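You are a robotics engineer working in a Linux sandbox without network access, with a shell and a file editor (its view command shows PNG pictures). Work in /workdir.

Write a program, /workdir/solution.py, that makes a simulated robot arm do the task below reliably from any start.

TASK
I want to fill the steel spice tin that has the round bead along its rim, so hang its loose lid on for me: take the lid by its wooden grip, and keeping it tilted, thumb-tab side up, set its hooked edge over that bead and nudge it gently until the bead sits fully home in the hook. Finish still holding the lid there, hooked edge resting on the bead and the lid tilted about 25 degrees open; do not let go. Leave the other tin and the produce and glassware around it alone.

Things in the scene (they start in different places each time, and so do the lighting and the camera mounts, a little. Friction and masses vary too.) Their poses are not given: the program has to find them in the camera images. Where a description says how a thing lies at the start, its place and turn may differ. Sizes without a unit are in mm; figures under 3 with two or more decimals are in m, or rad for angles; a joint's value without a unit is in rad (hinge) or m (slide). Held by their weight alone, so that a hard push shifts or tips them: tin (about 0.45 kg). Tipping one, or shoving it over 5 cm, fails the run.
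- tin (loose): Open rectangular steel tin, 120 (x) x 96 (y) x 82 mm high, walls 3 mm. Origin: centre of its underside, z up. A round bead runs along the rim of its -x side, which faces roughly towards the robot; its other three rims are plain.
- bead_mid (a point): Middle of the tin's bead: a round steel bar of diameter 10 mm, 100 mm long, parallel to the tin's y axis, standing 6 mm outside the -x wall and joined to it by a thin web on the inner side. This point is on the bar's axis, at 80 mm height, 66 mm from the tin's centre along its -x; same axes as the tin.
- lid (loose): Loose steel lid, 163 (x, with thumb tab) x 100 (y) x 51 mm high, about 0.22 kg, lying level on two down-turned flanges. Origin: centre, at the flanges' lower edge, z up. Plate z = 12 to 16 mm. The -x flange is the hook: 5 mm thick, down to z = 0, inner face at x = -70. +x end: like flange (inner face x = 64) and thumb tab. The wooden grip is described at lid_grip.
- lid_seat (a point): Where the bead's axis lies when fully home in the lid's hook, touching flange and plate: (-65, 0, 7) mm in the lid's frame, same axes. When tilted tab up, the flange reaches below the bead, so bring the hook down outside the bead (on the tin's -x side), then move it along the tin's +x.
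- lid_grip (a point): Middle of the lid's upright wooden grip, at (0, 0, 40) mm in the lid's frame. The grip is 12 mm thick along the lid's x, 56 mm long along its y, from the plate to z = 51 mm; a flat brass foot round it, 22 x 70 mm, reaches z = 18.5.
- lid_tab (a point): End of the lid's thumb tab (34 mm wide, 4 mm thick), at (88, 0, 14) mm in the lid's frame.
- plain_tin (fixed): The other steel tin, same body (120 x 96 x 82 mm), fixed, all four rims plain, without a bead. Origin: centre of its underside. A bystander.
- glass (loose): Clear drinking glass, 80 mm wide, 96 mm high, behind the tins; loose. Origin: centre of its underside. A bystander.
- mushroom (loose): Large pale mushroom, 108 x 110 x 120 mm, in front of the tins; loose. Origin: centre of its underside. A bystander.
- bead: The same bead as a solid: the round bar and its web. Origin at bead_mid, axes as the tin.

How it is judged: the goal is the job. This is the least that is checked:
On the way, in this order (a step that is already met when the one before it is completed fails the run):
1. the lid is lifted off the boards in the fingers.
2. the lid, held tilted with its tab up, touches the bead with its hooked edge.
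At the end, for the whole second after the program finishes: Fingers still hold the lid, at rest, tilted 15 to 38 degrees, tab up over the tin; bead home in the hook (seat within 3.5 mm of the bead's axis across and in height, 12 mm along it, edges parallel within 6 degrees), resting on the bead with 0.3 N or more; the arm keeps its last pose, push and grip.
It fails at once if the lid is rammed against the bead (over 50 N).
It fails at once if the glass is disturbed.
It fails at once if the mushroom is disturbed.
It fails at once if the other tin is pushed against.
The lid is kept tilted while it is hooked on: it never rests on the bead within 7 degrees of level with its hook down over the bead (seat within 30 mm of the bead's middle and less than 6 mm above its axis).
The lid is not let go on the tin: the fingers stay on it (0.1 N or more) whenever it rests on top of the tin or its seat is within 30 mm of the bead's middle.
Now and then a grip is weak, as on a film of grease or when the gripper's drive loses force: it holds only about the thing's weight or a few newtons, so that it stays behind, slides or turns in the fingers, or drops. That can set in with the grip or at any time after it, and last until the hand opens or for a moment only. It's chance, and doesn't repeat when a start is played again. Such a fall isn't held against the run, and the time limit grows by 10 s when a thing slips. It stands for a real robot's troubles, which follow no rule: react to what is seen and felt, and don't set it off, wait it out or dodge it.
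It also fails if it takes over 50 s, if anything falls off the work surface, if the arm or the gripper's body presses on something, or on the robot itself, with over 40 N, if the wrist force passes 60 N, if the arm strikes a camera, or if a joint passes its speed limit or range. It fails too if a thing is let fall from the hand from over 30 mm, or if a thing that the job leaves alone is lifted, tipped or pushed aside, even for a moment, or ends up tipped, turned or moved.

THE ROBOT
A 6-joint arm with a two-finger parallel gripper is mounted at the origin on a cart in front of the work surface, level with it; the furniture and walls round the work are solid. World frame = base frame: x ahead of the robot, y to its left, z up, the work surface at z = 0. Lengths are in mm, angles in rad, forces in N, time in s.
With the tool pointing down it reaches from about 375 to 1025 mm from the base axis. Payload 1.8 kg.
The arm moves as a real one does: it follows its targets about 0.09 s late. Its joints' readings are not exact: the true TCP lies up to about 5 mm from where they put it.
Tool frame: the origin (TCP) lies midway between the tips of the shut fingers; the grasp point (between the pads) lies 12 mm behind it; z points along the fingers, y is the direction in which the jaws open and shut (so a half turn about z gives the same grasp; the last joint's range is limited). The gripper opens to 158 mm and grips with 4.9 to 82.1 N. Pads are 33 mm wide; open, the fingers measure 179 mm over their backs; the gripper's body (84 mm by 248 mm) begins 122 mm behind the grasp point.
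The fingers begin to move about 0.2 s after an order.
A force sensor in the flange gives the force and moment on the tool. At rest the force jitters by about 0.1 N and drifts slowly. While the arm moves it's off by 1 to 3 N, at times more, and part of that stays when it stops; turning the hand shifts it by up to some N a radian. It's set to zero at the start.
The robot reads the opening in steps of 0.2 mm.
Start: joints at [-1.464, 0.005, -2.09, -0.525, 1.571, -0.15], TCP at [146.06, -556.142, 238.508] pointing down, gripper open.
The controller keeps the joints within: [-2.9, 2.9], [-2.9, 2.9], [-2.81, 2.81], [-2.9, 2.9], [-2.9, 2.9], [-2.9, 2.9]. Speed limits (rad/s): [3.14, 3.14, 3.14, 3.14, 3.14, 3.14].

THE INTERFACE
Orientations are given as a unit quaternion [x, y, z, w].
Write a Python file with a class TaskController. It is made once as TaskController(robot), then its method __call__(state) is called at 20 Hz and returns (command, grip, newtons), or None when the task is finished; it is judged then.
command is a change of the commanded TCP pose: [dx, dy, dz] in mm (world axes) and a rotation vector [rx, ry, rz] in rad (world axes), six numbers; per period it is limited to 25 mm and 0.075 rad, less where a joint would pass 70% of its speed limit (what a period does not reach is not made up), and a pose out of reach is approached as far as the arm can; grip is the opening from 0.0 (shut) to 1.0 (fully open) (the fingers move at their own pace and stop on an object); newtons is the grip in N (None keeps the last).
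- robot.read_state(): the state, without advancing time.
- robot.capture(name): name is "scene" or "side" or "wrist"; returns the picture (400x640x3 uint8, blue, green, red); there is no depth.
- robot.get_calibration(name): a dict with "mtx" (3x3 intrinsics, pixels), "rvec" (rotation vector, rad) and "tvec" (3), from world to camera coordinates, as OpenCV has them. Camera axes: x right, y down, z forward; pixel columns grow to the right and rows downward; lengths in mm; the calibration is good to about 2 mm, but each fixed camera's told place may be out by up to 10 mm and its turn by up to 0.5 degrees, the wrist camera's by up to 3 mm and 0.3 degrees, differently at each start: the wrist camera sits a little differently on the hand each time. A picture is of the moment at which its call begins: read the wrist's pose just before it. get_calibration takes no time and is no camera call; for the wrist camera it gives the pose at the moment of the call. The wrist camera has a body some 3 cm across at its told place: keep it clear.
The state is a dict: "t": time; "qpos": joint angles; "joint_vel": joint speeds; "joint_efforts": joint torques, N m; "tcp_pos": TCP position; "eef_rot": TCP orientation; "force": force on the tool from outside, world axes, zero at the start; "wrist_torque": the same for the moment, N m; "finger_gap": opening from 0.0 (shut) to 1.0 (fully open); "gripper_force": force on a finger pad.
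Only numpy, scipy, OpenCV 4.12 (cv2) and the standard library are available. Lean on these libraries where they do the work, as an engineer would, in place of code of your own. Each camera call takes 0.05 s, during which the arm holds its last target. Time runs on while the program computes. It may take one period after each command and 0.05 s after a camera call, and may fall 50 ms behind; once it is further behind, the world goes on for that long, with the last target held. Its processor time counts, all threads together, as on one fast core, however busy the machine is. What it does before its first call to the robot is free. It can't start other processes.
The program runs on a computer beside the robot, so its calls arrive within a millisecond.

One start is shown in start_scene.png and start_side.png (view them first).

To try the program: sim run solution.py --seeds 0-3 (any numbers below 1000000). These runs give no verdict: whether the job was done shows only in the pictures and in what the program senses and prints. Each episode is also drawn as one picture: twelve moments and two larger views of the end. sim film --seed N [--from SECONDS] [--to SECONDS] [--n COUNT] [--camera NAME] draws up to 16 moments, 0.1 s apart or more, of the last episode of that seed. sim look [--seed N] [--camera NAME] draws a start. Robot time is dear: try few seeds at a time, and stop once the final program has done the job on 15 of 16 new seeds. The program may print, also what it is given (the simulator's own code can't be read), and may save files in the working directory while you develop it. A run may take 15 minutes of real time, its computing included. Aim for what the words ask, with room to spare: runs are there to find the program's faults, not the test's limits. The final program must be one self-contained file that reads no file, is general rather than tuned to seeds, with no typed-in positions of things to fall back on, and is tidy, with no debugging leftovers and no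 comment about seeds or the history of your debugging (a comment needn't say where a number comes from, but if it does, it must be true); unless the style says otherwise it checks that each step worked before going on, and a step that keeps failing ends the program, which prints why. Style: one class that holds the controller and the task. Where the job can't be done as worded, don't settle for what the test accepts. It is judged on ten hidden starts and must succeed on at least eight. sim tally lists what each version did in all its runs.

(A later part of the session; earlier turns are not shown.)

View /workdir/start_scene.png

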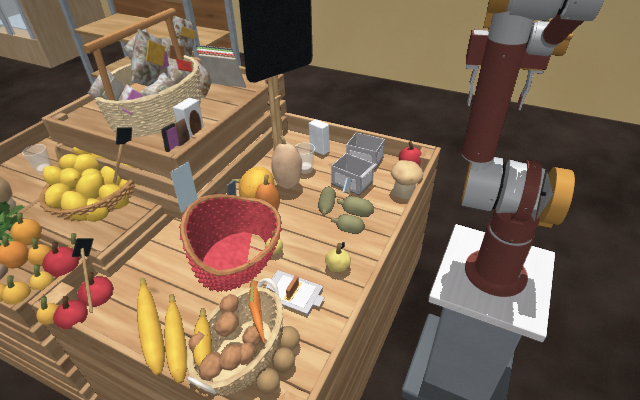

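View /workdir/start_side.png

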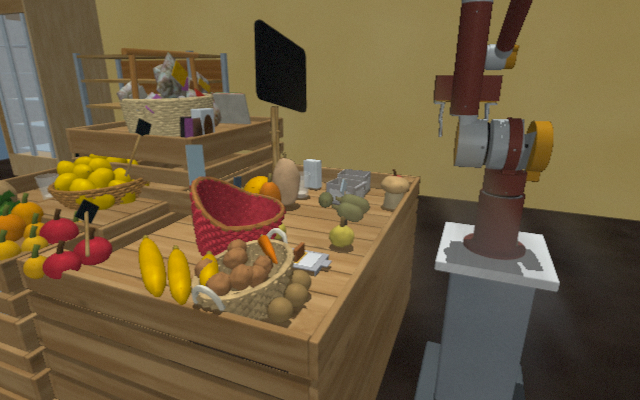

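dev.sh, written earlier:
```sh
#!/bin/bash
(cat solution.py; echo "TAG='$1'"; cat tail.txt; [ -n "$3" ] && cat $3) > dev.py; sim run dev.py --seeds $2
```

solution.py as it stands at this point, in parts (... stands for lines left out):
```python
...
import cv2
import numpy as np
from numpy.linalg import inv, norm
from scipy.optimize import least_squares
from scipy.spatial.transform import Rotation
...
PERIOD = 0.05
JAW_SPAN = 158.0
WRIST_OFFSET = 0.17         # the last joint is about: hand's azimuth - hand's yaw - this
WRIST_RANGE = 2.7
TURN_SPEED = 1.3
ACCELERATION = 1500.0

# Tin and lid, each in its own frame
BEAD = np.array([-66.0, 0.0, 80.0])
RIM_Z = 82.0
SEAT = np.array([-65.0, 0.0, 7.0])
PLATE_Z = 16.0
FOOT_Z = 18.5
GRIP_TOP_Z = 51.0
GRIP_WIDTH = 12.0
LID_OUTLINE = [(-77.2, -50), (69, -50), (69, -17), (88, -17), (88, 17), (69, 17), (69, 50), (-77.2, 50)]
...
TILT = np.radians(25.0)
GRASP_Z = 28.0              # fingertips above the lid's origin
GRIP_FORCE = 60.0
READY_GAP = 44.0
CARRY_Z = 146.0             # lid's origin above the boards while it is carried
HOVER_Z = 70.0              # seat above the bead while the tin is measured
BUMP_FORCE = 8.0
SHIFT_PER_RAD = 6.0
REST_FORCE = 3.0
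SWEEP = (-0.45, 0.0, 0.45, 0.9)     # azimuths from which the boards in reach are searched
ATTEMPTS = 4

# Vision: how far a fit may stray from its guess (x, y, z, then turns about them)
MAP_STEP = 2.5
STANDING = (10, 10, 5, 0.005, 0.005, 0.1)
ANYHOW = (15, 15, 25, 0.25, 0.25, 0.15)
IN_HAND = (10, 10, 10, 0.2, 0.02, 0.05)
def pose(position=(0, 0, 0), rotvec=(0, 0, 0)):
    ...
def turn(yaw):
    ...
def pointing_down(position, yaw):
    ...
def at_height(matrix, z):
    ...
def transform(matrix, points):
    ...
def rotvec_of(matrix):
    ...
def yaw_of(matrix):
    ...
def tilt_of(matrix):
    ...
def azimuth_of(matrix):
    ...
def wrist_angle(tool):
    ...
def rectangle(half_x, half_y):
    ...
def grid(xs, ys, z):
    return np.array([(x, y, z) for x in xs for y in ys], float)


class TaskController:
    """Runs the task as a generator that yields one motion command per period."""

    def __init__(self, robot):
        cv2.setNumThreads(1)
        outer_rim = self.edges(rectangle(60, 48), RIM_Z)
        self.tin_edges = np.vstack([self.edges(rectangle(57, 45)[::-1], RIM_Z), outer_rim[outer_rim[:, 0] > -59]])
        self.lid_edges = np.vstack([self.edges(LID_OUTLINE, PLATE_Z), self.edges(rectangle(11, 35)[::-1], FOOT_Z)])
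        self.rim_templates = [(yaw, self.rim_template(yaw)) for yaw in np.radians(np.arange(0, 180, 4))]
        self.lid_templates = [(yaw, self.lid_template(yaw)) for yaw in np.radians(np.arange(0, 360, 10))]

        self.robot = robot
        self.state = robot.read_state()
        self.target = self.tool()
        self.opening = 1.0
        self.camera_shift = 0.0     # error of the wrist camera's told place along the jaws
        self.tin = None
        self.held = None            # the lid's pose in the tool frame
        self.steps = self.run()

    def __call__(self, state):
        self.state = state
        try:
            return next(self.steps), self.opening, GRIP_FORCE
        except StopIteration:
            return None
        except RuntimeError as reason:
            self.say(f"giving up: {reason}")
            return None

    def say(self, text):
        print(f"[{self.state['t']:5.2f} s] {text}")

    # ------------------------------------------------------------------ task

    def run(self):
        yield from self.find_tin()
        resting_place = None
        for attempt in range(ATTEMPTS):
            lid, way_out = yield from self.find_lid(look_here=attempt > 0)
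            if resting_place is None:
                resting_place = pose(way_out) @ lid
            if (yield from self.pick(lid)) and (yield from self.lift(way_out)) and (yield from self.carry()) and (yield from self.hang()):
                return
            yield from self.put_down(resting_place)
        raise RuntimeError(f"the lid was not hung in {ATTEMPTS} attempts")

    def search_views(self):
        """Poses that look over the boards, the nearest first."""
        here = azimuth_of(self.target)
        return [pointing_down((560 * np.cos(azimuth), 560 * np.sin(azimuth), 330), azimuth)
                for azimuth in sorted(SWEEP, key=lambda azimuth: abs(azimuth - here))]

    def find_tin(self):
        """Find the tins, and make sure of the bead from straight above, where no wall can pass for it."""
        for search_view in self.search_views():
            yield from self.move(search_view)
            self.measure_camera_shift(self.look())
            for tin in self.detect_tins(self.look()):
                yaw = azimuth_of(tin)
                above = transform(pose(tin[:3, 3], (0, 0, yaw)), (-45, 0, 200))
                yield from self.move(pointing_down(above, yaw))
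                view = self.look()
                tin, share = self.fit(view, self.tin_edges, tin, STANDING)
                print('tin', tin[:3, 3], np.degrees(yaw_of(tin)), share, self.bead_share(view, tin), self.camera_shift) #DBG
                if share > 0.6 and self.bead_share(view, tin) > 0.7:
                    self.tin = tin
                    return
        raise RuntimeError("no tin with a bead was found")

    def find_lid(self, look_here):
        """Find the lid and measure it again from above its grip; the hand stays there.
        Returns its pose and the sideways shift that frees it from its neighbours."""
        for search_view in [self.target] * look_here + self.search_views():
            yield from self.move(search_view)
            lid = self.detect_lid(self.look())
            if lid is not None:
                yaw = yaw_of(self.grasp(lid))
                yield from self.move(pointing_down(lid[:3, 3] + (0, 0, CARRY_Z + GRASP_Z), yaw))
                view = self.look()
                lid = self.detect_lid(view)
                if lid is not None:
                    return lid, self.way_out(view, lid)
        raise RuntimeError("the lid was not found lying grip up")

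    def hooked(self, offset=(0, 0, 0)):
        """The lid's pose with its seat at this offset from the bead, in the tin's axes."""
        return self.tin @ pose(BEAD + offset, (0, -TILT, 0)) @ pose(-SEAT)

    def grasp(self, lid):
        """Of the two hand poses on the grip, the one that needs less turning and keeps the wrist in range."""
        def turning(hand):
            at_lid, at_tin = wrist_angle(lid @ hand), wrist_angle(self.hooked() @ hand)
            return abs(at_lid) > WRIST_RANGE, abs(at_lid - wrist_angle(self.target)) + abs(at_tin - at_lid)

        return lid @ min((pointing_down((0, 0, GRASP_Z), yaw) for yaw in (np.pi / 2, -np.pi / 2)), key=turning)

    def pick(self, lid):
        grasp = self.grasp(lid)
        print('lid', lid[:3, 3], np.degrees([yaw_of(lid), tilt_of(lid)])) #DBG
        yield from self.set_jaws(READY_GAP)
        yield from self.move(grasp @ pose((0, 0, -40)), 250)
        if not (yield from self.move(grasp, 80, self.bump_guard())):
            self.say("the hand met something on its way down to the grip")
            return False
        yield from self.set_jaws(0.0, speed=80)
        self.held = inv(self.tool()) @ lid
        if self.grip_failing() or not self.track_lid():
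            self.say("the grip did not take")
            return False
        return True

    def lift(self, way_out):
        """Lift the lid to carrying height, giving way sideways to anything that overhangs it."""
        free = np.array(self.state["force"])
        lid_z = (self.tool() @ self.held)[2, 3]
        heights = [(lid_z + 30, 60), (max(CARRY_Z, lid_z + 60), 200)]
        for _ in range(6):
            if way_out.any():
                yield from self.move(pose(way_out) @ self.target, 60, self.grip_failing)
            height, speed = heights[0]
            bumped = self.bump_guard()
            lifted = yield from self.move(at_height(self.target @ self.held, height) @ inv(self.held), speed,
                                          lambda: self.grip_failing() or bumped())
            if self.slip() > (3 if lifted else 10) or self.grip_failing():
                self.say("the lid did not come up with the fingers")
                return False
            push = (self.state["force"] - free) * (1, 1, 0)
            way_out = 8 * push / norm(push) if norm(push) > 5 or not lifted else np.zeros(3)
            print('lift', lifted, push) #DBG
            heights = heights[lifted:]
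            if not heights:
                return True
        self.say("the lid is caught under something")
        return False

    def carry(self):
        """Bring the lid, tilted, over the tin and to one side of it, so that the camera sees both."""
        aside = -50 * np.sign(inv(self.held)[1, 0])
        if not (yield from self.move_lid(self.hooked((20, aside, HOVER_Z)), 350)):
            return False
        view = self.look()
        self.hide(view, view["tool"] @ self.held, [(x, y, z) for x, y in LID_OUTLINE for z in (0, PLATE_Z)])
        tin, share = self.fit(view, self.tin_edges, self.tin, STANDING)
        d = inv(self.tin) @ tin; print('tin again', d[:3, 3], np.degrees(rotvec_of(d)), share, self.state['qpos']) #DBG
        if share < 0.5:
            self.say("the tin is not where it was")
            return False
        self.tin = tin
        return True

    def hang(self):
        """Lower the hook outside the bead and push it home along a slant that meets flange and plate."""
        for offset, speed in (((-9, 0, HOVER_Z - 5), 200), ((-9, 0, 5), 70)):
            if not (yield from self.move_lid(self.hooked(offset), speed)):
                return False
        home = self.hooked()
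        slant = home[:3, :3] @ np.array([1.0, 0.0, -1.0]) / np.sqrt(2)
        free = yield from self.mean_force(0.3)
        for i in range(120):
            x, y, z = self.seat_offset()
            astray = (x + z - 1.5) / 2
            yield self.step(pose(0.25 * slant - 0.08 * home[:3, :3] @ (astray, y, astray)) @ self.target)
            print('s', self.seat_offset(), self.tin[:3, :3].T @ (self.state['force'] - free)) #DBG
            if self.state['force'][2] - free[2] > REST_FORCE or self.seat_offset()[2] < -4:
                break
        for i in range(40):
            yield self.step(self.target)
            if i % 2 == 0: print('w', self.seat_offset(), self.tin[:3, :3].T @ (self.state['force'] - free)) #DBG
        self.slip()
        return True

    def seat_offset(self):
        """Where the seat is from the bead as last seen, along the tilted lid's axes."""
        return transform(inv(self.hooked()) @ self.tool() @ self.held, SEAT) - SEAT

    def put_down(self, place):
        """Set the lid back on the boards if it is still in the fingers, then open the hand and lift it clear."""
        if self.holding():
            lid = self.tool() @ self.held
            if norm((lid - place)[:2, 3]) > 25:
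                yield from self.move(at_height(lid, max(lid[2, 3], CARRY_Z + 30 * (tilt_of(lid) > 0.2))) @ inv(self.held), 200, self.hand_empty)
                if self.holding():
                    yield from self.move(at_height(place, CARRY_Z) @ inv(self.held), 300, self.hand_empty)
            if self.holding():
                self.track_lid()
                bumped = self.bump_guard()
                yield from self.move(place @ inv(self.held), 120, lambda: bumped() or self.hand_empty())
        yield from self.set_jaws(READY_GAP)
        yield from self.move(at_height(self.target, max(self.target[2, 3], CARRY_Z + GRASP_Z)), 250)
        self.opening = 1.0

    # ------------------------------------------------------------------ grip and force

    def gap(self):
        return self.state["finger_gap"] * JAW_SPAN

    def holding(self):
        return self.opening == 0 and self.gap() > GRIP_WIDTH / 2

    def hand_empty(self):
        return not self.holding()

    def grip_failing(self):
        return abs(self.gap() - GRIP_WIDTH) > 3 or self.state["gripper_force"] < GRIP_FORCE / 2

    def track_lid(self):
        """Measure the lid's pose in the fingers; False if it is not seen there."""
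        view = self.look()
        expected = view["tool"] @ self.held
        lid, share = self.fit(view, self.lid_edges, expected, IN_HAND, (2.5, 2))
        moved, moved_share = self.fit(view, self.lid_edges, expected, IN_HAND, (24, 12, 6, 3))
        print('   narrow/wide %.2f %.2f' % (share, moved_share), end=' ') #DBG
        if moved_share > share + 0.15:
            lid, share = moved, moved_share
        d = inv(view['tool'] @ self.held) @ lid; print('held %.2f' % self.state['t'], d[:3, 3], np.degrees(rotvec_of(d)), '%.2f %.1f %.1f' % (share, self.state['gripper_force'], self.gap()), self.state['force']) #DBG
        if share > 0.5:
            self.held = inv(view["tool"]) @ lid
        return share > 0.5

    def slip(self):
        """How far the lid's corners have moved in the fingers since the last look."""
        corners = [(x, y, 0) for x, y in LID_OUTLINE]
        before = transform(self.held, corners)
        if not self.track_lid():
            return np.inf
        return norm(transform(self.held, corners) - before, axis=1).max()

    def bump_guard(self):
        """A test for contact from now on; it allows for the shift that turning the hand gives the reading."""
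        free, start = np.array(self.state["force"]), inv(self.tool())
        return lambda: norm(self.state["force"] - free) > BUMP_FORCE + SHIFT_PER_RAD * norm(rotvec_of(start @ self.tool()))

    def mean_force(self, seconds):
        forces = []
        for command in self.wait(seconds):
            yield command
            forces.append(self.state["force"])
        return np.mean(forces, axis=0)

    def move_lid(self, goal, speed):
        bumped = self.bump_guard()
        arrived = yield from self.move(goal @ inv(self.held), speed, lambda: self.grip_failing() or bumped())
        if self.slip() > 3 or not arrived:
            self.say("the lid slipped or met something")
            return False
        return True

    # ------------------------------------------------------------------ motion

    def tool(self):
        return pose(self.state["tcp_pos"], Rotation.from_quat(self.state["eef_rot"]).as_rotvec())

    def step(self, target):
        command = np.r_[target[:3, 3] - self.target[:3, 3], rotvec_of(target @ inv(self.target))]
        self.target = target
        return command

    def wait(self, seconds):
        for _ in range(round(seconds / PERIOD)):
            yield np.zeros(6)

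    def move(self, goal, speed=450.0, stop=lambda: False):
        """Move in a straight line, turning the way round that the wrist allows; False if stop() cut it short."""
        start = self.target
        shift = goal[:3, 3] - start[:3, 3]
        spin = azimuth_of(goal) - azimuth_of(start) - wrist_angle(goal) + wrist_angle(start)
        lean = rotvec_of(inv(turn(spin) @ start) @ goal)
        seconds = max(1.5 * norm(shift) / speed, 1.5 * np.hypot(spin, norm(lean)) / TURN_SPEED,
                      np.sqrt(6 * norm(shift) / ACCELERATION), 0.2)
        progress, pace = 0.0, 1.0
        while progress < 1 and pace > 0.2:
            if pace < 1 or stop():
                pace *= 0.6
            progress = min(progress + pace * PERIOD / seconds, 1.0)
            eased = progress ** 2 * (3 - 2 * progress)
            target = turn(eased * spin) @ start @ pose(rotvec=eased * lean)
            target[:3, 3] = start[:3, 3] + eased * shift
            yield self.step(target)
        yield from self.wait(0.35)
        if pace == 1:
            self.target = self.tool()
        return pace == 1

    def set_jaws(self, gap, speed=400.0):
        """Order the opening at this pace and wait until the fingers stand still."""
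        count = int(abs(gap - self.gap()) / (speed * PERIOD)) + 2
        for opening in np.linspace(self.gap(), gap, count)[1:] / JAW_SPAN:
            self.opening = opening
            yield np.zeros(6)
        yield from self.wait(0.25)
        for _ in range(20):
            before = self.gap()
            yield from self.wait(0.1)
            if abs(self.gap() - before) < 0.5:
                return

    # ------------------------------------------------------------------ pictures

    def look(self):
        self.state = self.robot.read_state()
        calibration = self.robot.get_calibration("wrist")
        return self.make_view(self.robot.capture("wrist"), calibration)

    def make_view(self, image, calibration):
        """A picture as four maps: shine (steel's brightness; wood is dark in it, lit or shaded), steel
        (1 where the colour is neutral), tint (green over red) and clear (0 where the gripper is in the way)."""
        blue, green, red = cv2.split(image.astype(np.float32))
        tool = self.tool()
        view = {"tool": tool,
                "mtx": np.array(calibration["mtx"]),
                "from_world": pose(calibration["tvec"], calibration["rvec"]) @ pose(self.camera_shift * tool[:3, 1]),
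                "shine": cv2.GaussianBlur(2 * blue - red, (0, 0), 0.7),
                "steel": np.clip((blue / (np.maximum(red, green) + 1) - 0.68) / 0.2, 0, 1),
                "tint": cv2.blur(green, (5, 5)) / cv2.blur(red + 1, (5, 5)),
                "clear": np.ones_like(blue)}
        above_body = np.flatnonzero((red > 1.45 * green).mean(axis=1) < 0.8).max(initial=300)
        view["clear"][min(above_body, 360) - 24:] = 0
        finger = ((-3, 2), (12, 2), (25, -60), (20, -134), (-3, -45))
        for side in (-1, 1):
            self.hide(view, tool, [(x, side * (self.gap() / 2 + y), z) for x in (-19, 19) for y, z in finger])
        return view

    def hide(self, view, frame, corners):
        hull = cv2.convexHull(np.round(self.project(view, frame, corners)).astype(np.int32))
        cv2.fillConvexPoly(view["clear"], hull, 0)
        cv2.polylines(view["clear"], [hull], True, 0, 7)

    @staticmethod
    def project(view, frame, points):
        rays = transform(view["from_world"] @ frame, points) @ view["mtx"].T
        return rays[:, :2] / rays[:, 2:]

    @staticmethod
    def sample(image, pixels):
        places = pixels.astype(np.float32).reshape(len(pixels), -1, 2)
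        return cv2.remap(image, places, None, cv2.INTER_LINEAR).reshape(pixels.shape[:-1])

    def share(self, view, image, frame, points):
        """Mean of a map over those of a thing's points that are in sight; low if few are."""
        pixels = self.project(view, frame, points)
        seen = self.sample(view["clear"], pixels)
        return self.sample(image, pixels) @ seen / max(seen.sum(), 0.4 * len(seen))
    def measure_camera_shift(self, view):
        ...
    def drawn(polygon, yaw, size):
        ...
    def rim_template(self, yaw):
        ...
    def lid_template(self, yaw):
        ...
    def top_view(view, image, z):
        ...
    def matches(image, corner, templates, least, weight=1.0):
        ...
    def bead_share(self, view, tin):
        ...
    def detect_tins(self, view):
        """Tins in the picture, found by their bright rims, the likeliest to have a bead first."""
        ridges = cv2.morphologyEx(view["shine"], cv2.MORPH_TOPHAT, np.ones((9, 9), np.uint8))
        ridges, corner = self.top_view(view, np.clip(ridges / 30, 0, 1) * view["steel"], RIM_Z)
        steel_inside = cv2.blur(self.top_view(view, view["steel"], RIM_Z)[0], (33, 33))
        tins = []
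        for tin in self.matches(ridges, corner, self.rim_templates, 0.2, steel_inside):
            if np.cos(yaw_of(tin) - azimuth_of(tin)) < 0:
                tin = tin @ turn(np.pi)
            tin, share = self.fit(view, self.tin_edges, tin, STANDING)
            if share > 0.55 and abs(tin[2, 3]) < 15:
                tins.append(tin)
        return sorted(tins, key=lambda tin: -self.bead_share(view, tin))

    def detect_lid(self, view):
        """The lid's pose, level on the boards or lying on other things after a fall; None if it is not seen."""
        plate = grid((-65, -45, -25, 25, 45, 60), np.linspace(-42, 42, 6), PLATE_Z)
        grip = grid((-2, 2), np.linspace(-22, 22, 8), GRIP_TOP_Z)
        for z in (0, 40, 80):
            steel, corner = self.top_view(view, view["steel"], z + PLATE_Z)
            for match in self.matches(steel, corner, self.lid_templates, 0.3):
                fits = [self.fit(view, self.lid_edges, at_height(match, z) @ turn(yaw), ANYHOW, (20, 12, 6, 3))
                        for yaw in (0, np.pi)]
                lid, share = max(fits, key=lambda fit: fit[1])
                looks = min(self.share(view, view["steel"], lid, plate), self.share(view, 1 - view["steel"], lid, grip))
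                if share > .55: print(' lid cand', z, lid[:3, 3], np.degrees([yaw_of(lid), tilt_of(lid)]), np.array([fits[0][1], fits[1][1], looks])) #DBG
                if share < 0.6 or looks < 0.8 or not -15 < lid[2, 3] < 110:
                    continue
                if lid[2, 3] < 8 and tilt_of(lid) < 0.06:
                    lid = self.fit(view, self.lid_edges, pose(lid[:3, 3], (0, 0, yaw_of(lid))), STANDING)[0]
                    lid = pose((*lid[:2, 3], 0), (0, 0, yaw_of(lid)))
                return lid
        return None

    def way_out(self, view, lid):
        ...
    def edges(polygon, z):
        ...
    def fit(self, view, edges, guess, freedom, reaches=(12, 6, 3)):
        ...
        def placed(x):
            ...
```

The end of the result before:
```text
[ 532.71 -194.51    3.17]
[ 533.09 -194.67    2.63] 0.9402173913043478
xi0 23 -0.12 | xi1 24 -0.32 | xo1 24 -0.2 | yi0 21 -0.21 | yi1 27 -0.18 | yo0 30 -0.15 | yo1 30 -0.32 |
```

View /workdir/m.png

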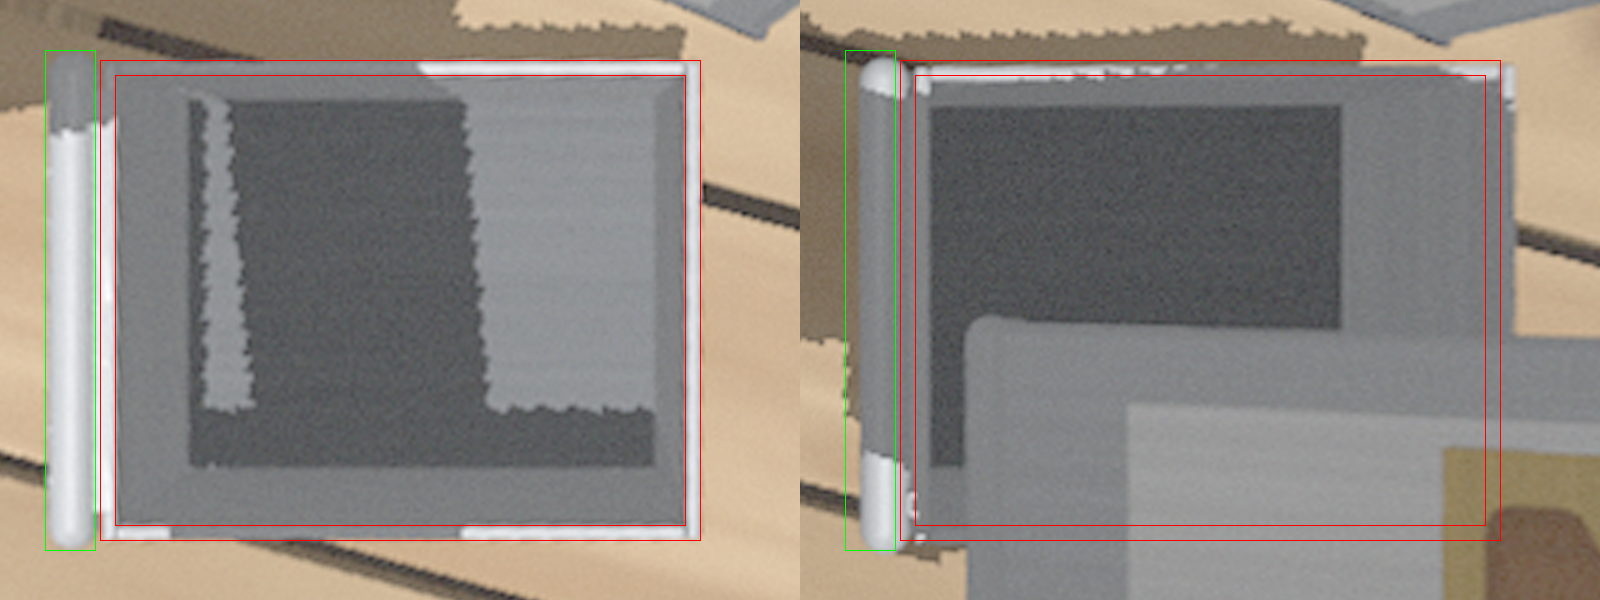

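```bash
cd /workdir; python3 - <<'E'
s=open('solution.py').read()
def rep(a,b,n=1):
    global s
    assert s.count(a)>=1,a
    s=s.replace(a,b)
rep('''                tin, share = self.fit(view, self.tin_edges, tin, STANDING)
                print('tin',''','''                tin, share = self.fit(view, self.tin_edges, tin, STANDING)
                print('with bead', self.fit_beaded_tin(view, tin)[0][:3, 3]) #DBG
                print('tin',''')
rep("tin, share = self.fit(view, self.tin_edges, self.tin, STANDING)","tin, share = self.fit_beaded_tin(view, self.tin)")
rep('''    def detect_lid(self''','''    def fit_beaded_tin(self, view, tin):
        """Fit the rim and the bead's outer outline. The rim's inner edges fade in shade, so they come in last."""
        sight = (inv(view["from_world"] @ tin)[:3, 3] - BEAD) * (1, 0, 1)
        outward = np.cross(sight / norm(sight), (0, 1, 0))
        outline = np.array([(*(BEAD + BEAD_RADIUS * outward + (0, y, 0)), 1, 0, 0) for y in np.linspace(-42, 42, 40)])
        tin, share = self.fit(view, np.vstack([outline, self.outer_rim]), tin, STANDING)
        print('  outer', tin[:3, 3], share) #DBG
        return self.fit(view, np.vstack([outline, self.tin_edges]), tin, STANDING, (2,))[0], share

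    def detect_lid(self''')
rep('''        outer_rim = self.edges(rectangle(60, 48), RIM_Z)
        self.tin_edges = np.vstack([self.edges(rectangle(57, 45)[::-1], RIM_Z), outer_rim[outer_rim[:, 0] > -59]])
''','''        self.outer_rim = np.array([edge for edge in self.edges(rectangle(60, 48), RIM_Z) if edge[0] > -59])
        self.tin_edges = np.vstack([self.edges(rectangle(57, 45)[::-1], RIM_Z), self.outer_rim])
''')
rep("RIM_Z = 82.0","BEAD_RADIUS = 5.0\nRIM_Z = 82.0")
a=s.index("        home = self.hooked()\n"); b=s.index("        for i in range(40):")
s=s[:a]+'''        axes = self.hooked()[:3, :3]
        free = yield from self.mean_force(0.3)
        for i in range(160):
            x, y, z = self.seat_offset()
            if x < 1:
                step = (0.22, -0.05 * y, -0.25 * np.clip((z - 1) / max(1 - x, 1), 0, 2))
            else:
                step = (0.04, 0, -0.16)
            yield self.step(pose(axes @ step) @ self.target)
            if i % 2 == 0 or x > 1: print('s', self.seat_offset(), self.tin[:3, :3].T @ (self.state['force'] - free)) #DBG
            if self.state['force'][2] - free[2] > REST_FORCE or z < -9:
                break
'''+s[b:]
rep("if i % 2 == 0: print('w'","if i % 5 == 0: print('w'")
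open('solution.py','w').write(s)
E
./dev.sh c 0,5 stop.txt | grep -v -e narrow -e "lid cand"
```

```text
seed 0: ran (29.36 s, 0.41 s of it while the program computed)
  peaks (forces smoothed over 0.04 s; joint_speed as a share of its limit): {'wrist_N': 4.36, 'joint_speed': 0.32}
  printed:
      outer [ 533.02 -194.63    1.37] 1.0
    with bead [ 533.14 -194.67    2.07]
    tin [ 533.08 -194.68    2.63] -15.277699144473935 0.9402173913043478 1.0 1.0190074704934928
    way out 0 [0. 0. 0.]
    lid [425.29 290.5    0.  ] [157.09   0.  ]
    lift True [-0.78  0.04 -0.  ]
    lift True [-0.68 -0.19 -0.  ]
      outer [ 536.43 -194.49    2.53] 1.0
    tin again [ 3.24  0.97 -0.15] [ 0.01 -0.08 -0.22] 1.0 [-0.45  0.07 -2.52 -1.45  1.64  1.4 ]
    s [-6.45 -0.05  8.51] [-0.14  0.33 -0.05]
    s [-6.36 -0.08  8.52] [ 0.37 -0.6   0.09]
    s [-7.14  0.09  7.91] [-0.15 -0.46 -0.16]
    s [-7.82  0.22  7.17] [-0.1  -0.13  0.21]
    s [-7.97  0.17  6.54] [ 0.2   0.79 -0.6 ]
    s [-5.8  -0.5   6.48] [-0.6  -0.11 -0.23]
    s [-4.61 -0.83  6.19] [-0.33 -1.2   0.27]
    s [-3.91 -1.    5.74] [-0.52 -0.49  0.04]
    s [-3.42 -1.18  5.2 ] [-0.59 -0.4   0.04]
    s [-2.79 -0.81  4.75] [-0.37 -0.06 -0.06]
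    s [-2.08 -0.44  4.34] [-0.36 -0.27  0.36]
    s [-1.69  0.03  3.78] [ 0.09 -0.23  0.04]
    s [-1.23  0.28  3.23] [-0.41 -0.86 -0.31]
    s [-0.78  0.4   2.71] [-0.19 -0.66 -0.06]
    s [-0.69  0.4   2.14] [-0.76 -0.75 -0.59]
    s [-0.39  0.45  1.67] [-0.62  0.12 -0.72]
    s [0.19 0.37 1.43] [-0.92 -0.46 -1.51]
    s [0.91 0.25 1.3 ] [-0.73 -0.32 -0.52]
    s [1.65 0.14 1.23] [-0.21 -0.29 -1.07]
    s [1.96 0.11 1.18] [-0.52 -0.78 -0.66]
    s [2.03 0.1  1.01] [-0.42 -0.55 -0.5 ]
    s [2.03 0.14 0.81] [-0.42 -0.46 -0.  ]
    s [2.01 0.19 0.6 ] [-0.27 -1.03 -0.22]
    s [2.   0.24 0.39] [-0.2 -0.9  0.2]
    s [1.89 0.27 0.17] [-0.41 -0.22  0.11]
    s [ 1.76  0.32 -0.06] [ 0.03  0.2  -0.03]
    s [ 1.91  0.31 -0.15] [-0.54  0.33  0.07]
    s [ 2.    0.16 -0.26] [-0.67 -0.41 -0.1 ]
    s [ 2.01  0.13 -0.43] [-1.21 -0.08 -0.13]
    s [ 2.01  0.16 -0.6 ] [-1.24 -0.08  0.1 ]
    s [ 2.01  0.18 -0.77] [-0.38  0.12  0.05]
    s [ 2.01  0.18 -0.94] [-1.3  -0.17  0.11]
    s [ 2.01  0.19 -1.11] [-1.28 -0.16 -0.17]
    s [ 2.01  0.2  -1.28] [-1.18 -0.4   0.16]
    s [ 2.01  0.21 -1.45] [-0.71 -0.42  0.09]
    s [ 2.02  0.22 -1.61] [-0.94 -0.27 -0.69]
    s [ 2.02  0.22 -1.78] [-0.86 -0.53 -0.13]
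    s [ 2.02  0.23 -1.95] [-1.15 -0.04 -0.01]
    s [ 2.02  0.23 -2.12] [-1.27 -0.32 -0.55]
    s [ 2.08  0.24 -2.28] [-1.1  -0.25  0.07]
    s [ 2.19  0.24 -2.42] [-1.09 -0.09 -0.59]
    s [ 2.3   0.18 -2.55] [-1.09  0.29 -0.4 ]
    s [ 2.35  0.12 -2.7 ] [-1.54 -0.23 -0.53]
    s [ 2.42  0.11 -2.86] [-0.89 -0.43  0.11]
    s [ 2.49  0.12 -3.01] [-1.33 -0.14 -0.4 ]
    s [ 2.56  0.12 -3.16] [-0.73 -0.31 -0.07]
    s [ 2.61  0.12 -3.32] [-1.05 -0.03 -0.16]
    s [ 2.68  0.12 -3.47] [-1.6  -0.45  0.42]
    s [ 2.88  0.09 -3.57] [-1.13 -0.05  1.06]
    s [ 3.06  0.08 -3.69] [-1.24 -0.24  1.32]
    s [ 3.23  0.04 -3.79] [-1.64  0.05  1.7 ]
    s [ 3.41  0.01 -3.9 ] [-1.57 -0.21  2.15]
    s [ 3.57 -0.02 -4.01] [-1.52 -0.64  2.65]
    s [ 3.75 -0.04 -4.12] [-1.52 -0.45  3.42]
    w [ 3.92 -0.06 -4.23] [-1.73 -0.45  4.6 ]
    w [ 4.05 -0.07 -4.33] [-1.55 -0.51  4.75]
    w [ 4.06 -0.07 -4.37] [-2.09  0.39  5.41]
    w [ 4.06 -0.07 -4.39] [-2.   -0.59  5.96]
    w [ 4.06 -0.07 -4.4 ] [-2.11 -0.31  5.83]
    w [ 4.06 -0.07 -4.4 ] [-2.23 -0.58  6.17]
    w [ 4.06 -0.07 -4.4 ] [-2.02 -0.63  6.08]
    w [ 4.06 -0.07 -4.4 ] [-1.89 -0.14  6.39]
    saved c_19042300
seed 5: ran (27.63 s, 0.33 s of it while the program computed)
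  peaks (forces smoothed over 0.04 s; joint_speed as a share of its limit): {'wrist_N': 5.64, 'joint_speed': 0.51}
  printed:
      outer [ 541.69 -353.95   -0.65] 1.0
    with bead [ 541.71 -353.99   -0.09]
    tin [ 541.55 -353.96    0.7 ] -6.886613691603109 1.0 1.0 1.1101203113376341
    way out 9 [-3.58  2.05  0.  ]
    lid [525.3 286.6   0. ] [-105.8    0. ]
    lift True [ 0.14 -1.17 -0.  ]
    lift True [-0.3  -0.51 -0.  ]
      outer [ 540.76 -351.48   -1.65] 1.0
    tin again [-1.09  2.49 -1.89] [ 0.03 -0.03  0.06] 1.0 [-0.9   0.24 -2.24 -1.23  1.86 -2.3 ]
    s [-5.83  1.17  8.46] [ 0.08  0.23 -0.05]
    s [-5.84  1.22  8.42] [-0.15  0.29  0.14]
    s [-6.48  2.04  7.46] [ 0.27  0.49 -0.39]
    s [-7.03  2.54  6.52] [-0.2   0.55 -0.47]
    s [-7.48  3.    5.71] [ 0.18  1.3  -1.44]
    s [-5.62  1.66  5.88] [-0.23  0.85 -0.49]
    s [-4.08  0.68  5.93] [-0.4   0.38 -0.46]
    s [-3.44  0.45  5.5 ] [-0.67  1.03 -1.2 ]
    s [-3.05  0.23  4.98] [-0.56  1.17 -1.35]
    s [-2.6   0.23  4.42] [-0.55  1.49 -0.99]
    s [-1.79 -0.02  4.11] [-0.42  1.1  -0.07]
    s [-1.36 -0.04  3.59] [-0.97  0.8  -0.76]
    s [-0.93 -0.02  3.02] [-0.66  0.59 -0.65]
    s [-0.49 -0.03  2.48] [-0.65  0.81 -0.56]
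    s [-0.03 -0.03  1.97] [-1.05  0.59 -0.6 ]
    s [ 0.41 -0.03  1.49] [-0.88  0.73 -0.69]
    s [ 0.81 -0.01  1.09] [-0.56  0.73 -0.85]
    s [ 1.13 -0.12  0.98] [-1.28  0.89 -1.15]
    s [ 1.14 -0.18  0.9 ] [-1.49  0.71 -1.15]
    s [ 1.14 -0.16  0.74] [-1.55  0.38 -1.02]
    s [ 1.13 -0.08  0.53] [-1.51  0.62 -0.58]
    s [ 1.13 -0.01  0.32] [-1.41  0.95 -0.68]
    s [ 1.15 -0.04  0.16] [-1.75  0.68 -0.63]
    s [ 1.17 -0.09  0.03] [-1.37  0.81 -1.01]
    s [ 1.32 -0.11 -0.11] [-1.69  0.74 -0.74]
    s [ 1.46 -0.12 -0.24] [-1.47  0.95 -1.12]
    s [ 1.55 -0.15 -0.38] [-1.86  0.35 -0.9 ]
    s [ 1.61 -0.16 -0.54] [-2.04  0.49 -1.09]
    s [ 1.67 -0.15 -0.69] [-1.85  0.22 -1.18]
    s [ 1.74 -0.14 -0.85] [-2.09  0.44 -1.07]
    s [ 1.81 -0.14 -1.01] [-1.63  0.21 -1.15]
    s [ 1.88 -0.14 -1.16] [-1.38  0.53 -0.95]
    s [ 2.06 -0.18 -1.25] [-1.62  0.43 -0.89]
    s [ 2.25 -0.21 -1.37] [-1.75  0.36 -0.33]
    s [ 2.4  -0.26 -1.46] [-1.95  0.41 -0.2 ]
    s [ 2.56 -0.32 -1.57] [-2.29  0.38  0.13]
    s [ 2.73 -0.37 -1.67] [-2.27 -0.04  0.72]
    s [ 2.9  -0.41 -1.77] [-2.61 -0.03  1.27]
    s [ 3.07 -0.45 -1.87] [-2.13 -0.13  2.26]
    s [ 3.24 -0.48 -1.98] [-2.51  0.29  2.39]
    s [ 3.41 -0.52 -2.08] [-2.35  0.48  3.34]
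    w [ 3.57 -0.56 -2.19] [-2.62  0.39  4.19]
    w [ 3.68 -0.59 -2.31] [-3.27  0.44  5.17]
    w [ 3.69 -0.6  -2.35] [-3.4   0.95  5.82]
    w [ 3.63 -0.7  -2.38] [-3.    0.73  6.12]
    w [ 3.63 -0.71 -2.4 ] [-2.61  1.05  6.44]
    w [ 3.63 -0.71 -2.39] [-3.29  0.88  6.53]
    w [ 3.63 -0.71 -2.4 ] [-3.05  0.75  6.23]
    w [ 3.63 -0.71 -2.39] [-3.22  0.97  6.19]
    saved c_19043605
seed 0 drawn, picture: /workdir/pics/film_11_0.png
seed 5 drawn, picture: /workdir/pics/film_11_5.png
2 run
```

```bash
cd /workdir; python3 - <<'E'
s=open('solution.py').read()
def rep(a,b,n=1):
    global s
    assert s.count(a)>=1,a
    s=s.replace(a,b)
def block(a,b,new):
    global s
    i=s.index(a); j=s.index(b,i); s=s[:i]+new+s[j:]
block("    def run(self)","    def search_views",'''    def run(self):
        first_place = None
        for attempt in range(ATTEMPTS):
            if self.tin is None:
                yield from self.find_tin()
            lid, way_out = yield from self.find_lid(lost_here=attempt > 0)
            place = pose(way_out) @ lid
            if first_place is None:
                first_place = place
            if ((yield from self.pick(lid)) and (yield from self.lift(way_out))
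                    and (yield from self.carry()) and (yield from self.hang())):
                return
            yield from self.put_down(place, first_place)
        raise RuntimeError(f"the lid was not hung in {ATTEMPTS} attempts")

''')
rep("def find_lid(self, look_here)","def find_lid(self, lost_here)")
rep('''        for search_view in [self.target] * look_here + self.search_views():
''','''        views = self.search_views()
        for search_view in [self.target] + views if lost_here else views[1:] + views[:1]:
''')
rep('''            self.measure_camera_shift(self.look())
''','''            self.measure_camera_shift(self.look())
''')
rep("yield from self.move(grasp @ pose((0, 0, -40)), 250)","yield from self.move(grasp @ pose((0, 0, -35)), 250, settle=0)")
rep('''        lid_z = (self.tool() @ self.held)[2, 3]
        heights = [(lid_z + 30, 60), (max(CARRY_Z, lid_z + 60), 200)]
''','''        lid = self.tool() @ self.held
        heights = [(lid[2, 3] + 30, 60), (max(self.carry_height(lid), lid[2, 3] + 60), 200)]
''')
rep("yield from self.move(pose(way_out) @ self.target, 60, self.grip_failing)","yield from self.move(pose(way_out) @ self.target, 60, self.grip_failing, settle=0.1)")
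rep('''            self.say("the tin is not where it was")
''','''            self.say("the tin is not where it was")
            self.tin = None
''')
rep('''    def grasp(self, lid):''','''    @staticmethod
    def carry_height(lid):
        return CARRY_Z + 80 * np.sin(tilt_of(lid))

    def grasp(self, lid):''')
block("    def hang(self)","    def seat_offset",'''    def hang(self):
        """Lower the hook outside the bead, nudge the bead with the flange, and sink until the plate rests on it."""
        for offset, speed in (((-9, 0, HOVER_Z - 5), 200), ((-9, 0, 5), 70)):
            if not (yield from self.move_lid(self.hooked(offset), speed)):
                return False
        free = yield from self.mean_force(0.25)
        if not ((yield from self.nudge(free)) and (yield from self.sink(free))):
            self.say("the hook did not go home")
            return False
        if self.slip() > 1.5:
            self.say("the lid shifted in the fingers as it met the bead")
            return False
        rest = (yield from self.mean_force(0.4))[2] - free[2]
        tilt = tilt_of(self.tool() @ self.held)
        if self.slip() > 1.5 or rest < REST_FORCE / 2 or abs(tilt - TILT) > 0.09 or abs(self.seat_offset()[1]) > 6:
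            self.say("the lid does not rest on the bead as it should")
            return False
        print('END', self.seat_offset(), self.tin[:3, :3].T @ (self.state['force'] - free)) #DBG
        self.say(f"done: the lid rests on the bead with {rest:.1f} N, {np.degrees(tilt):.1f} degrees open")
        return True

    def nudge(self, free):
        """Slant in until the flange has gone a little past the bead's place, keeping the plate just off the bead."""
        axes, bumped = self.hooked()[:3, :3], self.bump_guard()
        clearance = 1.0
        for i in range(120):
            x, y, z = self.seat_offset()
            if x > NUDGE or bumped() or self.grip_failing():
                print('nudged', self.seat_offset(), self.tin[:3, :3].T @ (self.state['force'] - free)) #DBG
                return x > NUDGE
            if self.state["force"][2] - free[2] > REST_FORCE:
                clearance = z + 1.5
            slope = np.clip((clearance - z) / max(1 - x, 1.5), -1.5, 1.5)
            yield self.step(pose(axes @ (0.25, -0.05 * y, 0.25 * slope)) @ self.target)
        return False

    def sink(self, free):
        """Go down along the flange, still leaning on it, until the plate is felt to rest on the bead."""
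        axes, bumped = self.hooked()[:3, :3], self.bump_guard()
        for i in range(120):
            if self.state["force"][2] - free[2] > REST_FORCE:
                print('felt', self.seat_offset(), self.tin[:3, :3].T @ (self.state['force'] - free)) #DBG
                if (yield from self.mean_force(0.3))[2] - free[2] > REST_FORCE:
                    return True
            if self.seat_offset()[2] < -10 or bumped() or self.grip_failing():
                break
            yield self.step(pose(axes @ (0.03, 0, -0.16)) @ self.target)
        return False

''')
block("    def put_down(","    # ------------------------------------------------------------------ grip",'''    def put_down(self, picked_from, clear_place):
        """If the lid is still in the fingers, set it back where it was picked from or, once it has
        left there, on the boards where it first lay. Then open the hand and lift it clear."""
        place = picked_from
        route = []
        if self.holding() and norm((self.tool() @ self.held - place)[:2, 3]) > 25:
            place = clear_place
            lid = self.tool() @ self.held
            if self.tin is not None and norm(self.seat_offset()) < 20:
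                lid = self.hooked((-9, 0, 8))
                route.append((lid, 60))
            if lid[2, 3] < self.carry_height(lid) - 15:
                route.append((at_height(lid, self.carry_height(lid)), 150))
            route.append((at_height(place, self.carry_height(place)), 300))
        for lid, speed in route:
            if self.holding():
                yield from self.move(lid @ inv(self.held), speed, lambda: not self.holding(), settle=0.1)
        if self.holding():
            self.track_lid()
            bumped = self.bump_guard()
            yield from self.move(place @ inv(self.held), 150, lambda: bumped() or not self.holding(), settle=0.15)
        yield from self.set_jaws(READY_GAP)
        yield from self.move(at_height(self.target, max(self.target[2, 3] + 30, CARRY_Z + GRASP_Z)), 250, settle=0)
        yield from self.set_jaws(JAW_SPAN)

''')
rep('''    def hand_empty(self):
        return not self.holding()

''','')
block("    def move_lid(","    # ------------------------------------------------------------------ motion",'''    def move_lid(self, goal, speed):
        """Move the lid to a pose, stopping at a bump or a failing grip; True if it got there without slipping."""
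        for _ in range(3):
            bumped = self.bump_guard()
            arrived = yield from self.move(goal @ inv(self.held), speed, lambda: self.grip_failing() or bumped())
            if self.slip() > 3 or self.grip_failing():
                self.say("the lid is slipping or has dropped")
                return False
            if arrived:
                return True
            if bumped():
                break
        self.say("the lid met something on its way")
        return False

''')
rep("stop=lambda: False):","stop=lambda: False, settle=0.35):")
rep('''        yield from self.wait(0.35)
        if pace == 1:
            self.target''','''        yield from self.wait(settle)
        if pace == 1 and settle > 0.3:
            self.target''')
rep("REST_FORCE = 3.0","REST_FORCE = 3.0\nNUDGE = 2.5                 # how far the flange goes past the bead's seen place")
open('solution.py','w').write(s)
t=open('tail.txt').read()
t=t.replace("put_down(s, place)","put_down(s, *a)").replace("put_down(place)","put_down(*a)")
open('tail.txt','w').write(t)
E
cat > meas.txt <<'E'
_B2=TaskController
class TaskController(_B2):
    def hang(s):
        ok=yield from super().hang()
        if ok:
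            end=s.seat_offset(); t0=s.tin
            yield from s.move(s.hooked((-9,0,8))@inv(s.held),40,settle=0)
            yield from s.move(s.hooked((-9,0,70))@inv(s.held),200,settle=0)
            yield from s.carry()
            d=inv(t0)@s.tin; b=transform(d,BEAD)-BEAD
            print('MEAS bead moved',b,'yaw',np.degrees(rotvec_of(d))[2],'seat travel world x %.2f'%(end[0]*np.cos(TILT)-end[2]*np.sin(TILT)),'z %.2f'%(end[0]*np.sin(TILT)+end[2]*np.cos(TILT)))
        return ok
E
./dev.sh d 1-4 meas.txt | grep -v -e "lid cand" -e "with bead" -e outer -e "^    lift"
```

```text
seed 1: ran (28.32 s, 0.27 s of it while the program computed)
  peaks (forces smoothed over 0.04 s; joint_speed as a share of its limit): {'wrist_N': 4.87, 'joint_speed': 0.35}
  printed:
    tin [ 563.03 -363.83    2.58] 14.603344538006917 1.0 1.0 -1.7063905412406304
    way out 1 [-0.99  0.12  0.  ]
    lid [418.72 293.48   0.  ] [-6.75  0.  ]
       narrow/wide 1.00 1.00 held 11.87 [-0.78  0.51  0.23] [-0.24 -0.41  0.17] 1.00 60.0 11.9 [-3.    6.59  0.07]
       narrow/wide 1.00 1.00 held 13.07 [-0.14 -0.09 -0.08] [-0.22  0.33 -0.02] 1.00 60.0 11.9 [-3.2   6.74 -2.56]
       narrow/wide 1.00 1.00 held 14.37 [-0.01  0.    0.04] [-0.07 -0.02  0.01] 1.00 60.0 11.9 [-3.91  7.14 -3.1 ]
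       narrow/wide 0.89 0.88 held 17.92 [ 0.   -0.15 -0.4 ] [-0.34 -0.03  0.  ] 0.89 60.0 11.9 [-5.08  7.03 -3.52]
    tin again [ 0.3  -3.65 -2.24] [ 0.02 -0.01 -0.11] 1.0 [-0.91  0.3  -2.04 -0.95  1.97 -2.7 ]
       narrow/wide 0.86 0.53 held 18.87 [0.01 0.02 0.39] [0.53 0.07 0.11] 0.86 60.0 11.9 [-4.91  5.43 -3.44]
       narrow/wide 0.87 0.57 held 20.57 [-0.03  0.11  0.02] [ 0.06 -0.03 -0.13] 0.87 60.0 11.9 [-5.16  5.42 -3.35]
    nudged [ 2.64 -0.37  1.12] [-0.8   0.93 -0.14]
    felt [ 4.91 -1.17 -2.27] [-1.3   0.86  3.19]
       narrow/wide 0.87 0.60 held 24.42 [-0.14  0.05  0.01] [-0.03  0.    0.02] 0.87 60.0 11.9 [-7.64  6.15  2.  ]
       narrow/wide 0.88 0.60 held 24.87 [-0.05 -0.02  0.04] [-0.07 -0.01  0.02] 0.88 60.0 11.9 [-7.53  5.88  2.68]
    END [ 4.96 -1.35 -2.55] [-1.95  1.27  5.94]
    [24.87 s] done: the lid rests on the bead with 5.6 N, 25.1 degrees open
       narrow/wide 0.91 0.91 held 26.92 [ 0.21 -0.08 -0.22] [-0.13 -0.04 -0.03] 0.91 60.0 11.9 [-5.56  5.86 -3.4 ]
    tin again [ 4.31 -0.37 -0.3 ] [-0.01 -0.01  0.28] 1.0 [-0.91  0.31 -2.04 -0.95  1.97 -2.7 ]
    MEAS bead moved [ 4.3  -0.68 -0.31] yaw 0.28088454719197203 seat travel world x 5.57 z -0.22
    saved d_19250859
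seed 2: ran (36.38 s, 0.23 s of it while the program computed)
  peaks (forces smoothed over 0.04 s; joint_speed as a share of its limit): {'wrist_N': 5.53, 'joint_speed': 0.38}
  printed:
    tin [ 550.08 -188.37    1.39] -13.104203309369288 0.9945652173913043 1.0 0.9621450323202558
    way out 5 [-3.    2.83  0.  ]
    lid [434.38 284.46   0.  ] [32.65  0.  ]
       narrow/wide 1.00 1.00 held 12.18 [-0.31  0.07 -1.05] [-0.32 -0.4  -0.14] 1.00 60.0 11.9 [-2.54  0.8   0.32]
       narrow/wide 1.00 1.00 held 13.18 [-0.06 -0.08 -0.26] [ 0.14  0.02 -0.01] 1.00 15.8 12.0 [-2.69 -0.11 -1.73]
    [13.18 s] the lid did not come up with the fingers
       narrow/wide 1.00 1.00 held 13.23 [-0.03 -0.03 -0.03] [-0.08  0.05  0.  ] 1.00 60.0 11.9 [-2.72  0.16 -1.77]
    way out 1 [-0.84 -0.54  0.  ]
    lid [424.37 293.09   0.  ] [32.82  0.  ]
       narrow/wide 0.99 0.99 held 20.68 [ 0.06  0.36 -1.01] [-0.23 -0.51  0.09] 0.99 60.0 11.9 [-2.62  0.53 -0.81]
       narrow/wide 0.99 0.99 held 21.83 [ 0.01  0.   -0.11] [-0.03  0.14  0.04] 0.99 60.0 11.9 [-2.21 -0.09 -2.76]
       narrow/wide 1.00 0.99 held 23.13 [0.01 0.04 0.17] [ 0.03 -0.03  0.01] 1.00 60.0 11.9 [-3.36  0.56 -1.94]
       narrow/wide 0.92 0.92 held 25.88 [-0.04 -0.22 -0.48] [-0.48  0.1  -0.  ] 0.92 60.0 11.9 [-1.78  1.48 -2.73]
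    tin again [ 3.19 -2.79 -2.05] [-0.03 -0.02  0.03] 1.0 [-0.65  0.1  -2.47 -1.39  1.74 -1.95]
       narrow/wide 0.97 0.98 held 26.83 [-0.01  0.16  0.3 ] [0.4  0.01 0.01] 0.97 60.0 11.9 [-2.13  0.75 -2.02]
       narrow/wide 0.92 0.87 held 28.58 [-0.03  0.04 -0.04] [ 0.16 -0.08 -0.06] 0.92 60.0 11.9 [-1.82  1.07 -2.4 ]
    nudged [ 2.74 -0.24  1.36] [-1.52  0.22 -1.04]
    felt [ 4.26 -0.6  -2.95] [-3.02  0.7   3.39]
       narrow/wide 0.93 0.69 held 32.48 [-0.12 -0.13  0.01] [-0.36  0.36  0.01] 0.93 60.1 11.9 [-4.75  1.98  3.37]
       narrow/wide 0.94 0.69 held 32.93 [-0.02  0.12 -0.03] [ 0.35  0.07 -0.  ] 0.94 60.1 11.9 [-5.38  2.36  4.06]
    END [ 4.51 -0.6  -2.75] [-3.93  0.33  6.21]
    [32.93 s] done: the lid rests on the bead with 6.0 N, 24.8 degrees open
       narrow/wide 0.95 0.96 held 34.98 [ 0.15 -0.13 -0.03] [-0.38 -0.26  0.05] 0.95 60.0 11.9 [-3.11  1.71 -3.  ]
    tin again [ 4.37 -0.05  0.26] [ 0.03 -0.03  0.22] 1.0 [-0.65  0.11 -2.47 -1.41  1.75 -1.96]
    MEAS bead moved [ 4.32 -0.35  0.22] yaw 0.2212863919421253 seat travel world x 5.25 z -0.59
    saved d_19250719
seed 3: ran (29.2 s, 0.4 s of it while the program computed)
  peaks (forces smoothed over 0.04 s; joint_speed as a share of its limit): {'wrist_N': 5.62, 'joint_speed': 0.38}
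  printed:
    tin [ 555.45 -349.06    3.38] 2.808820421468439 0.8695652173913043 1.0 0.3096275592881046
    way out 0 [0. 0. 0.]
    lid [487.12 281.09   0.  ] [178.11   0.  ]
       narrow/wide 1.00 1.00 held 11.95 [ 0.94 -0.59  1.27] [-0.07 -0.16 -0.01] 1.00 60.0 11.9 [-2.01 -1.9  -1.19]
       narrow/wide 1.00 1.00 held 13.15 [ 0.12 -0.09  0.17] [0.24 0.03 0.1 ] 1.00 60.0 11.9 [-2.3  -1.53 -3.12]
       narrow/wide 1.00 0.99 held 14.45 [-0.01  0.02 -0.08] [0.07 0.09 0.03] 1.00 60.0 11.9 [-2.5  -1.7  -3.72]
       narrow/wide 0.82 0.81 held 18.45 [-0.04  0.05  0.04] [0.04 0.   0.04] 0.82 60.0 11.9 [ 0.62 -0.74 -1.92]
    tin again [ 0.67 -0.48 -0.91] [-0.01 -0.09 -0.08] 1.0 [-0.78  0.16 -2.33 -1.22  1.88  0.79]
       narrow/wide 0.93 0.92 held 19.40 [ 0.02  0.03 -0.03] [-0.35 -0.08 -0.07] 0.93 60.0 11.9 [ 0.03 -0.75 -1.92]
       narrow/wide 0.99 0.99 held 21.10 [-0.06  0.15 -0.18] [-0.16 -0.    0.06] 0.99 60.0 11.9 [-0.32 -0.62 -1.48]
    nudged [ 2.55 -0.43  1.26] [-0.93  0.7  -0.87]
    felt [ 4.84 -0.89 -4.  ] [-1.86  1.26  3.42]
       narrow/wide 0.99 0.99 held 25.25 [-0.19 -0.02  0.02] [-0.18 -0.08 -0.12] 0.99 60.0 11.9 [-2.43  1.08  3.26]
       narrow/wide 0.99 0.99 held 25.70 [-0.04  0.   -0.02] [-0.02  0.   -0.01] 0.99 60.0 11.9 [-3.41  0.95  4.44]
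    END [ 4.82 -0.87 -4.38] [-3.    1.95  6.2 ]
    [25.70 s] done: the lid rests on the bead with 5.8 N, 25.2 degrees open
       narrow/wide 0.82 0.82 held 27.80 [ 0.27 -0.06 -0.01] [0.29 0.2  0.19] 0.82 60.0 11.9 [-0.47 -0.92 -2.35]
    tin again [ 6.05 -0.36 -0.48] [-0.04 -0.18  0.29] 1.0 [-0.78  0.16 -2.32 -1.21  1.89  0.78]
    MEAS bead moved [ 5.8  -0.64 -0.69] yaw 0.28840725728189254 seat travel world x 6.22 z -1.94
    saved d_19250307
seed 4: stopped at 60.00 s: out of time (60.0 s, 0.28 s of it while the program computed)
  peaks (forces smoothed over 0.04 s; joint_speed as a share of its limit): {'wrist_N': 6.29, 'joint_speed': 0.34}
  printed:
    tin [ 593.18 -210.17   -0.34] -13.186568036247149 1.0 1.0 0.3431766332049948
    way out 1 [-0.3  -0.95  0.  ]
    lid [441.62 301.38   0.  ] [162.64   0.  ]
       narrow/wide 1.00 0.99 held 11.28 [ 0.82 -0.42 -2.31] [-0.17  0.04  0.14] 1.00 60.0 11.9 [4.79 2.03 0.48]
       narrow/wide 1.00 1.00 held 12.48 [ 0.12  0.07 -0.24] [ 0.29 -0.13  0.05] 1.00 60.0 11.9 [ 5.14  2.74 -3.09]
       narrow/wide 1.00 0.99 held 13.78 [ 0.08 -0.01 -0.04] [-0.02  0.01 -0.05] 1.00 60.0 11.9 [ 5.24  2.28 -2.89]
       narrow/wide 1.00 0.99 held 17.78 [-0.04  0.13  0.07] [ 0.22 -0.03  0.02] 1.00 60.0 11.9 [-0.05  2.16 -3.85]
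    tin again [ 6.39 -1.21 -4.24] [-0.04 -2.56  0.06] 1.0 [-0.44  0.19 -2.38 -1.43  1.66  1.38]
       narrow/wide 1.00 1.00 held 18.73 [-0.01 -0.01 -0.03] [-0.17 -0.02 -0.07] 1.00 60.0 11.9 [-0.81  1.66 -3.75]
       narrow/wide 0.99 0.97 held 20.43 [-0.04 -0.15 -0.13] [-0.44 -0.12  0.03] 0.99 60.0 11.9 [-0.01  2.13 -3.7 ]
    nudged [-0.73  0.14  3.11] [-2.68 -0.63  8.23]
    [22.18 s] the hook did not go home
       narrow/wide 1.00 0.99 held 27.13 [0.05 0.02 0.05] [0.35 0.14 0.04] 1.00 60.0 11.9 [ 5.43  2.28 -2.18]
    way out 1 [ 0.96 -0.3   0.  ]
    lid [441.21 301.45   0.  ] [162.83   0.  ]
       narrow/wide 1.00 0.99 held 35.88 [ 0.7  -0.6  -2.29] [-0.07  0.01  0.14] 1.00 60.0 11.9 [5.21 1.73 0.16]
       narrow/wide 1.00 1.00 held 36.93 [ 0.2   0.6  -5.35] [ 0.52 -0.3   0.05] 1.00 60.0 11.9 [ 5.33  1.95 -3.14]
       narrow/wide 1.00 0.99 held 37.98 [ 0.01  0.16 -0.43] [ 0.38 -0.06  0.  ] 1.00 60.0 11.9 [ 4.54  1.4  -2.97]
       narrow/wide 1.00 1.00 held 39.28 [ 0.04  0.04 -0.08] [ 0.2  -0.02 -0.07] 1.00 60.0 11.9 [ 5.18  2.2  -2.83]
       narrow/wide 1.00 1.00 held 43.28 [-0.03 -0.05 -0.23] [-0.56 -0.15  0.16] 1.00 60.0 11.9 [-0.3   1.48 -4.72]
    tin again [ 3.17  0.76 -1.2 ] [-0.01 -0.05  0.17] 0.9761904761904762 [-0.44  0.2  -2.42 -1.52  1.65  1.38]
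       narrow/wide 0.99 0.99 held 44.23 [-0.03 -0.12  0.03] [-0.29  0.07 -0.09] 0.99 60.0 11.9 [-0.28  2.49 -4.97]
       narrow/wide 0.99 0.98 held 45.93 [-0.    0.12  0.05] [0.33 0.08 0.  ] 0.99 60.0 11.9 [-0.88  1.62 -3.13]
    nudged [-0.43 -0.34  4.32] [-2.37 -2.26  7.77]
    [47.48 s] the hook did not go home
    saved d_19250489
       narrow/wide 1.00 1.00 held 52.43 [ 0.06 -0.    0.07] [ 0.35  0.06 -0.05] 1.00 60.0 11.9 [ 5.27  1.62 -2.45]
    way out 1 [ 0.96 -0.3   0.  ]
    lid [440.93 301.52   0.  ] [162.83   0.  ]
seed 1 drawn, picture: /workdir/pics/film_15_1.png
seed 2 drawn, picture: /workdir/pics/film_15_2.png
seed 3 drawn, picture: /workdir/pics/film_15_3.png
seed 4 drawn, picture: /workdir/pics/film_15_4.png
4 run
```

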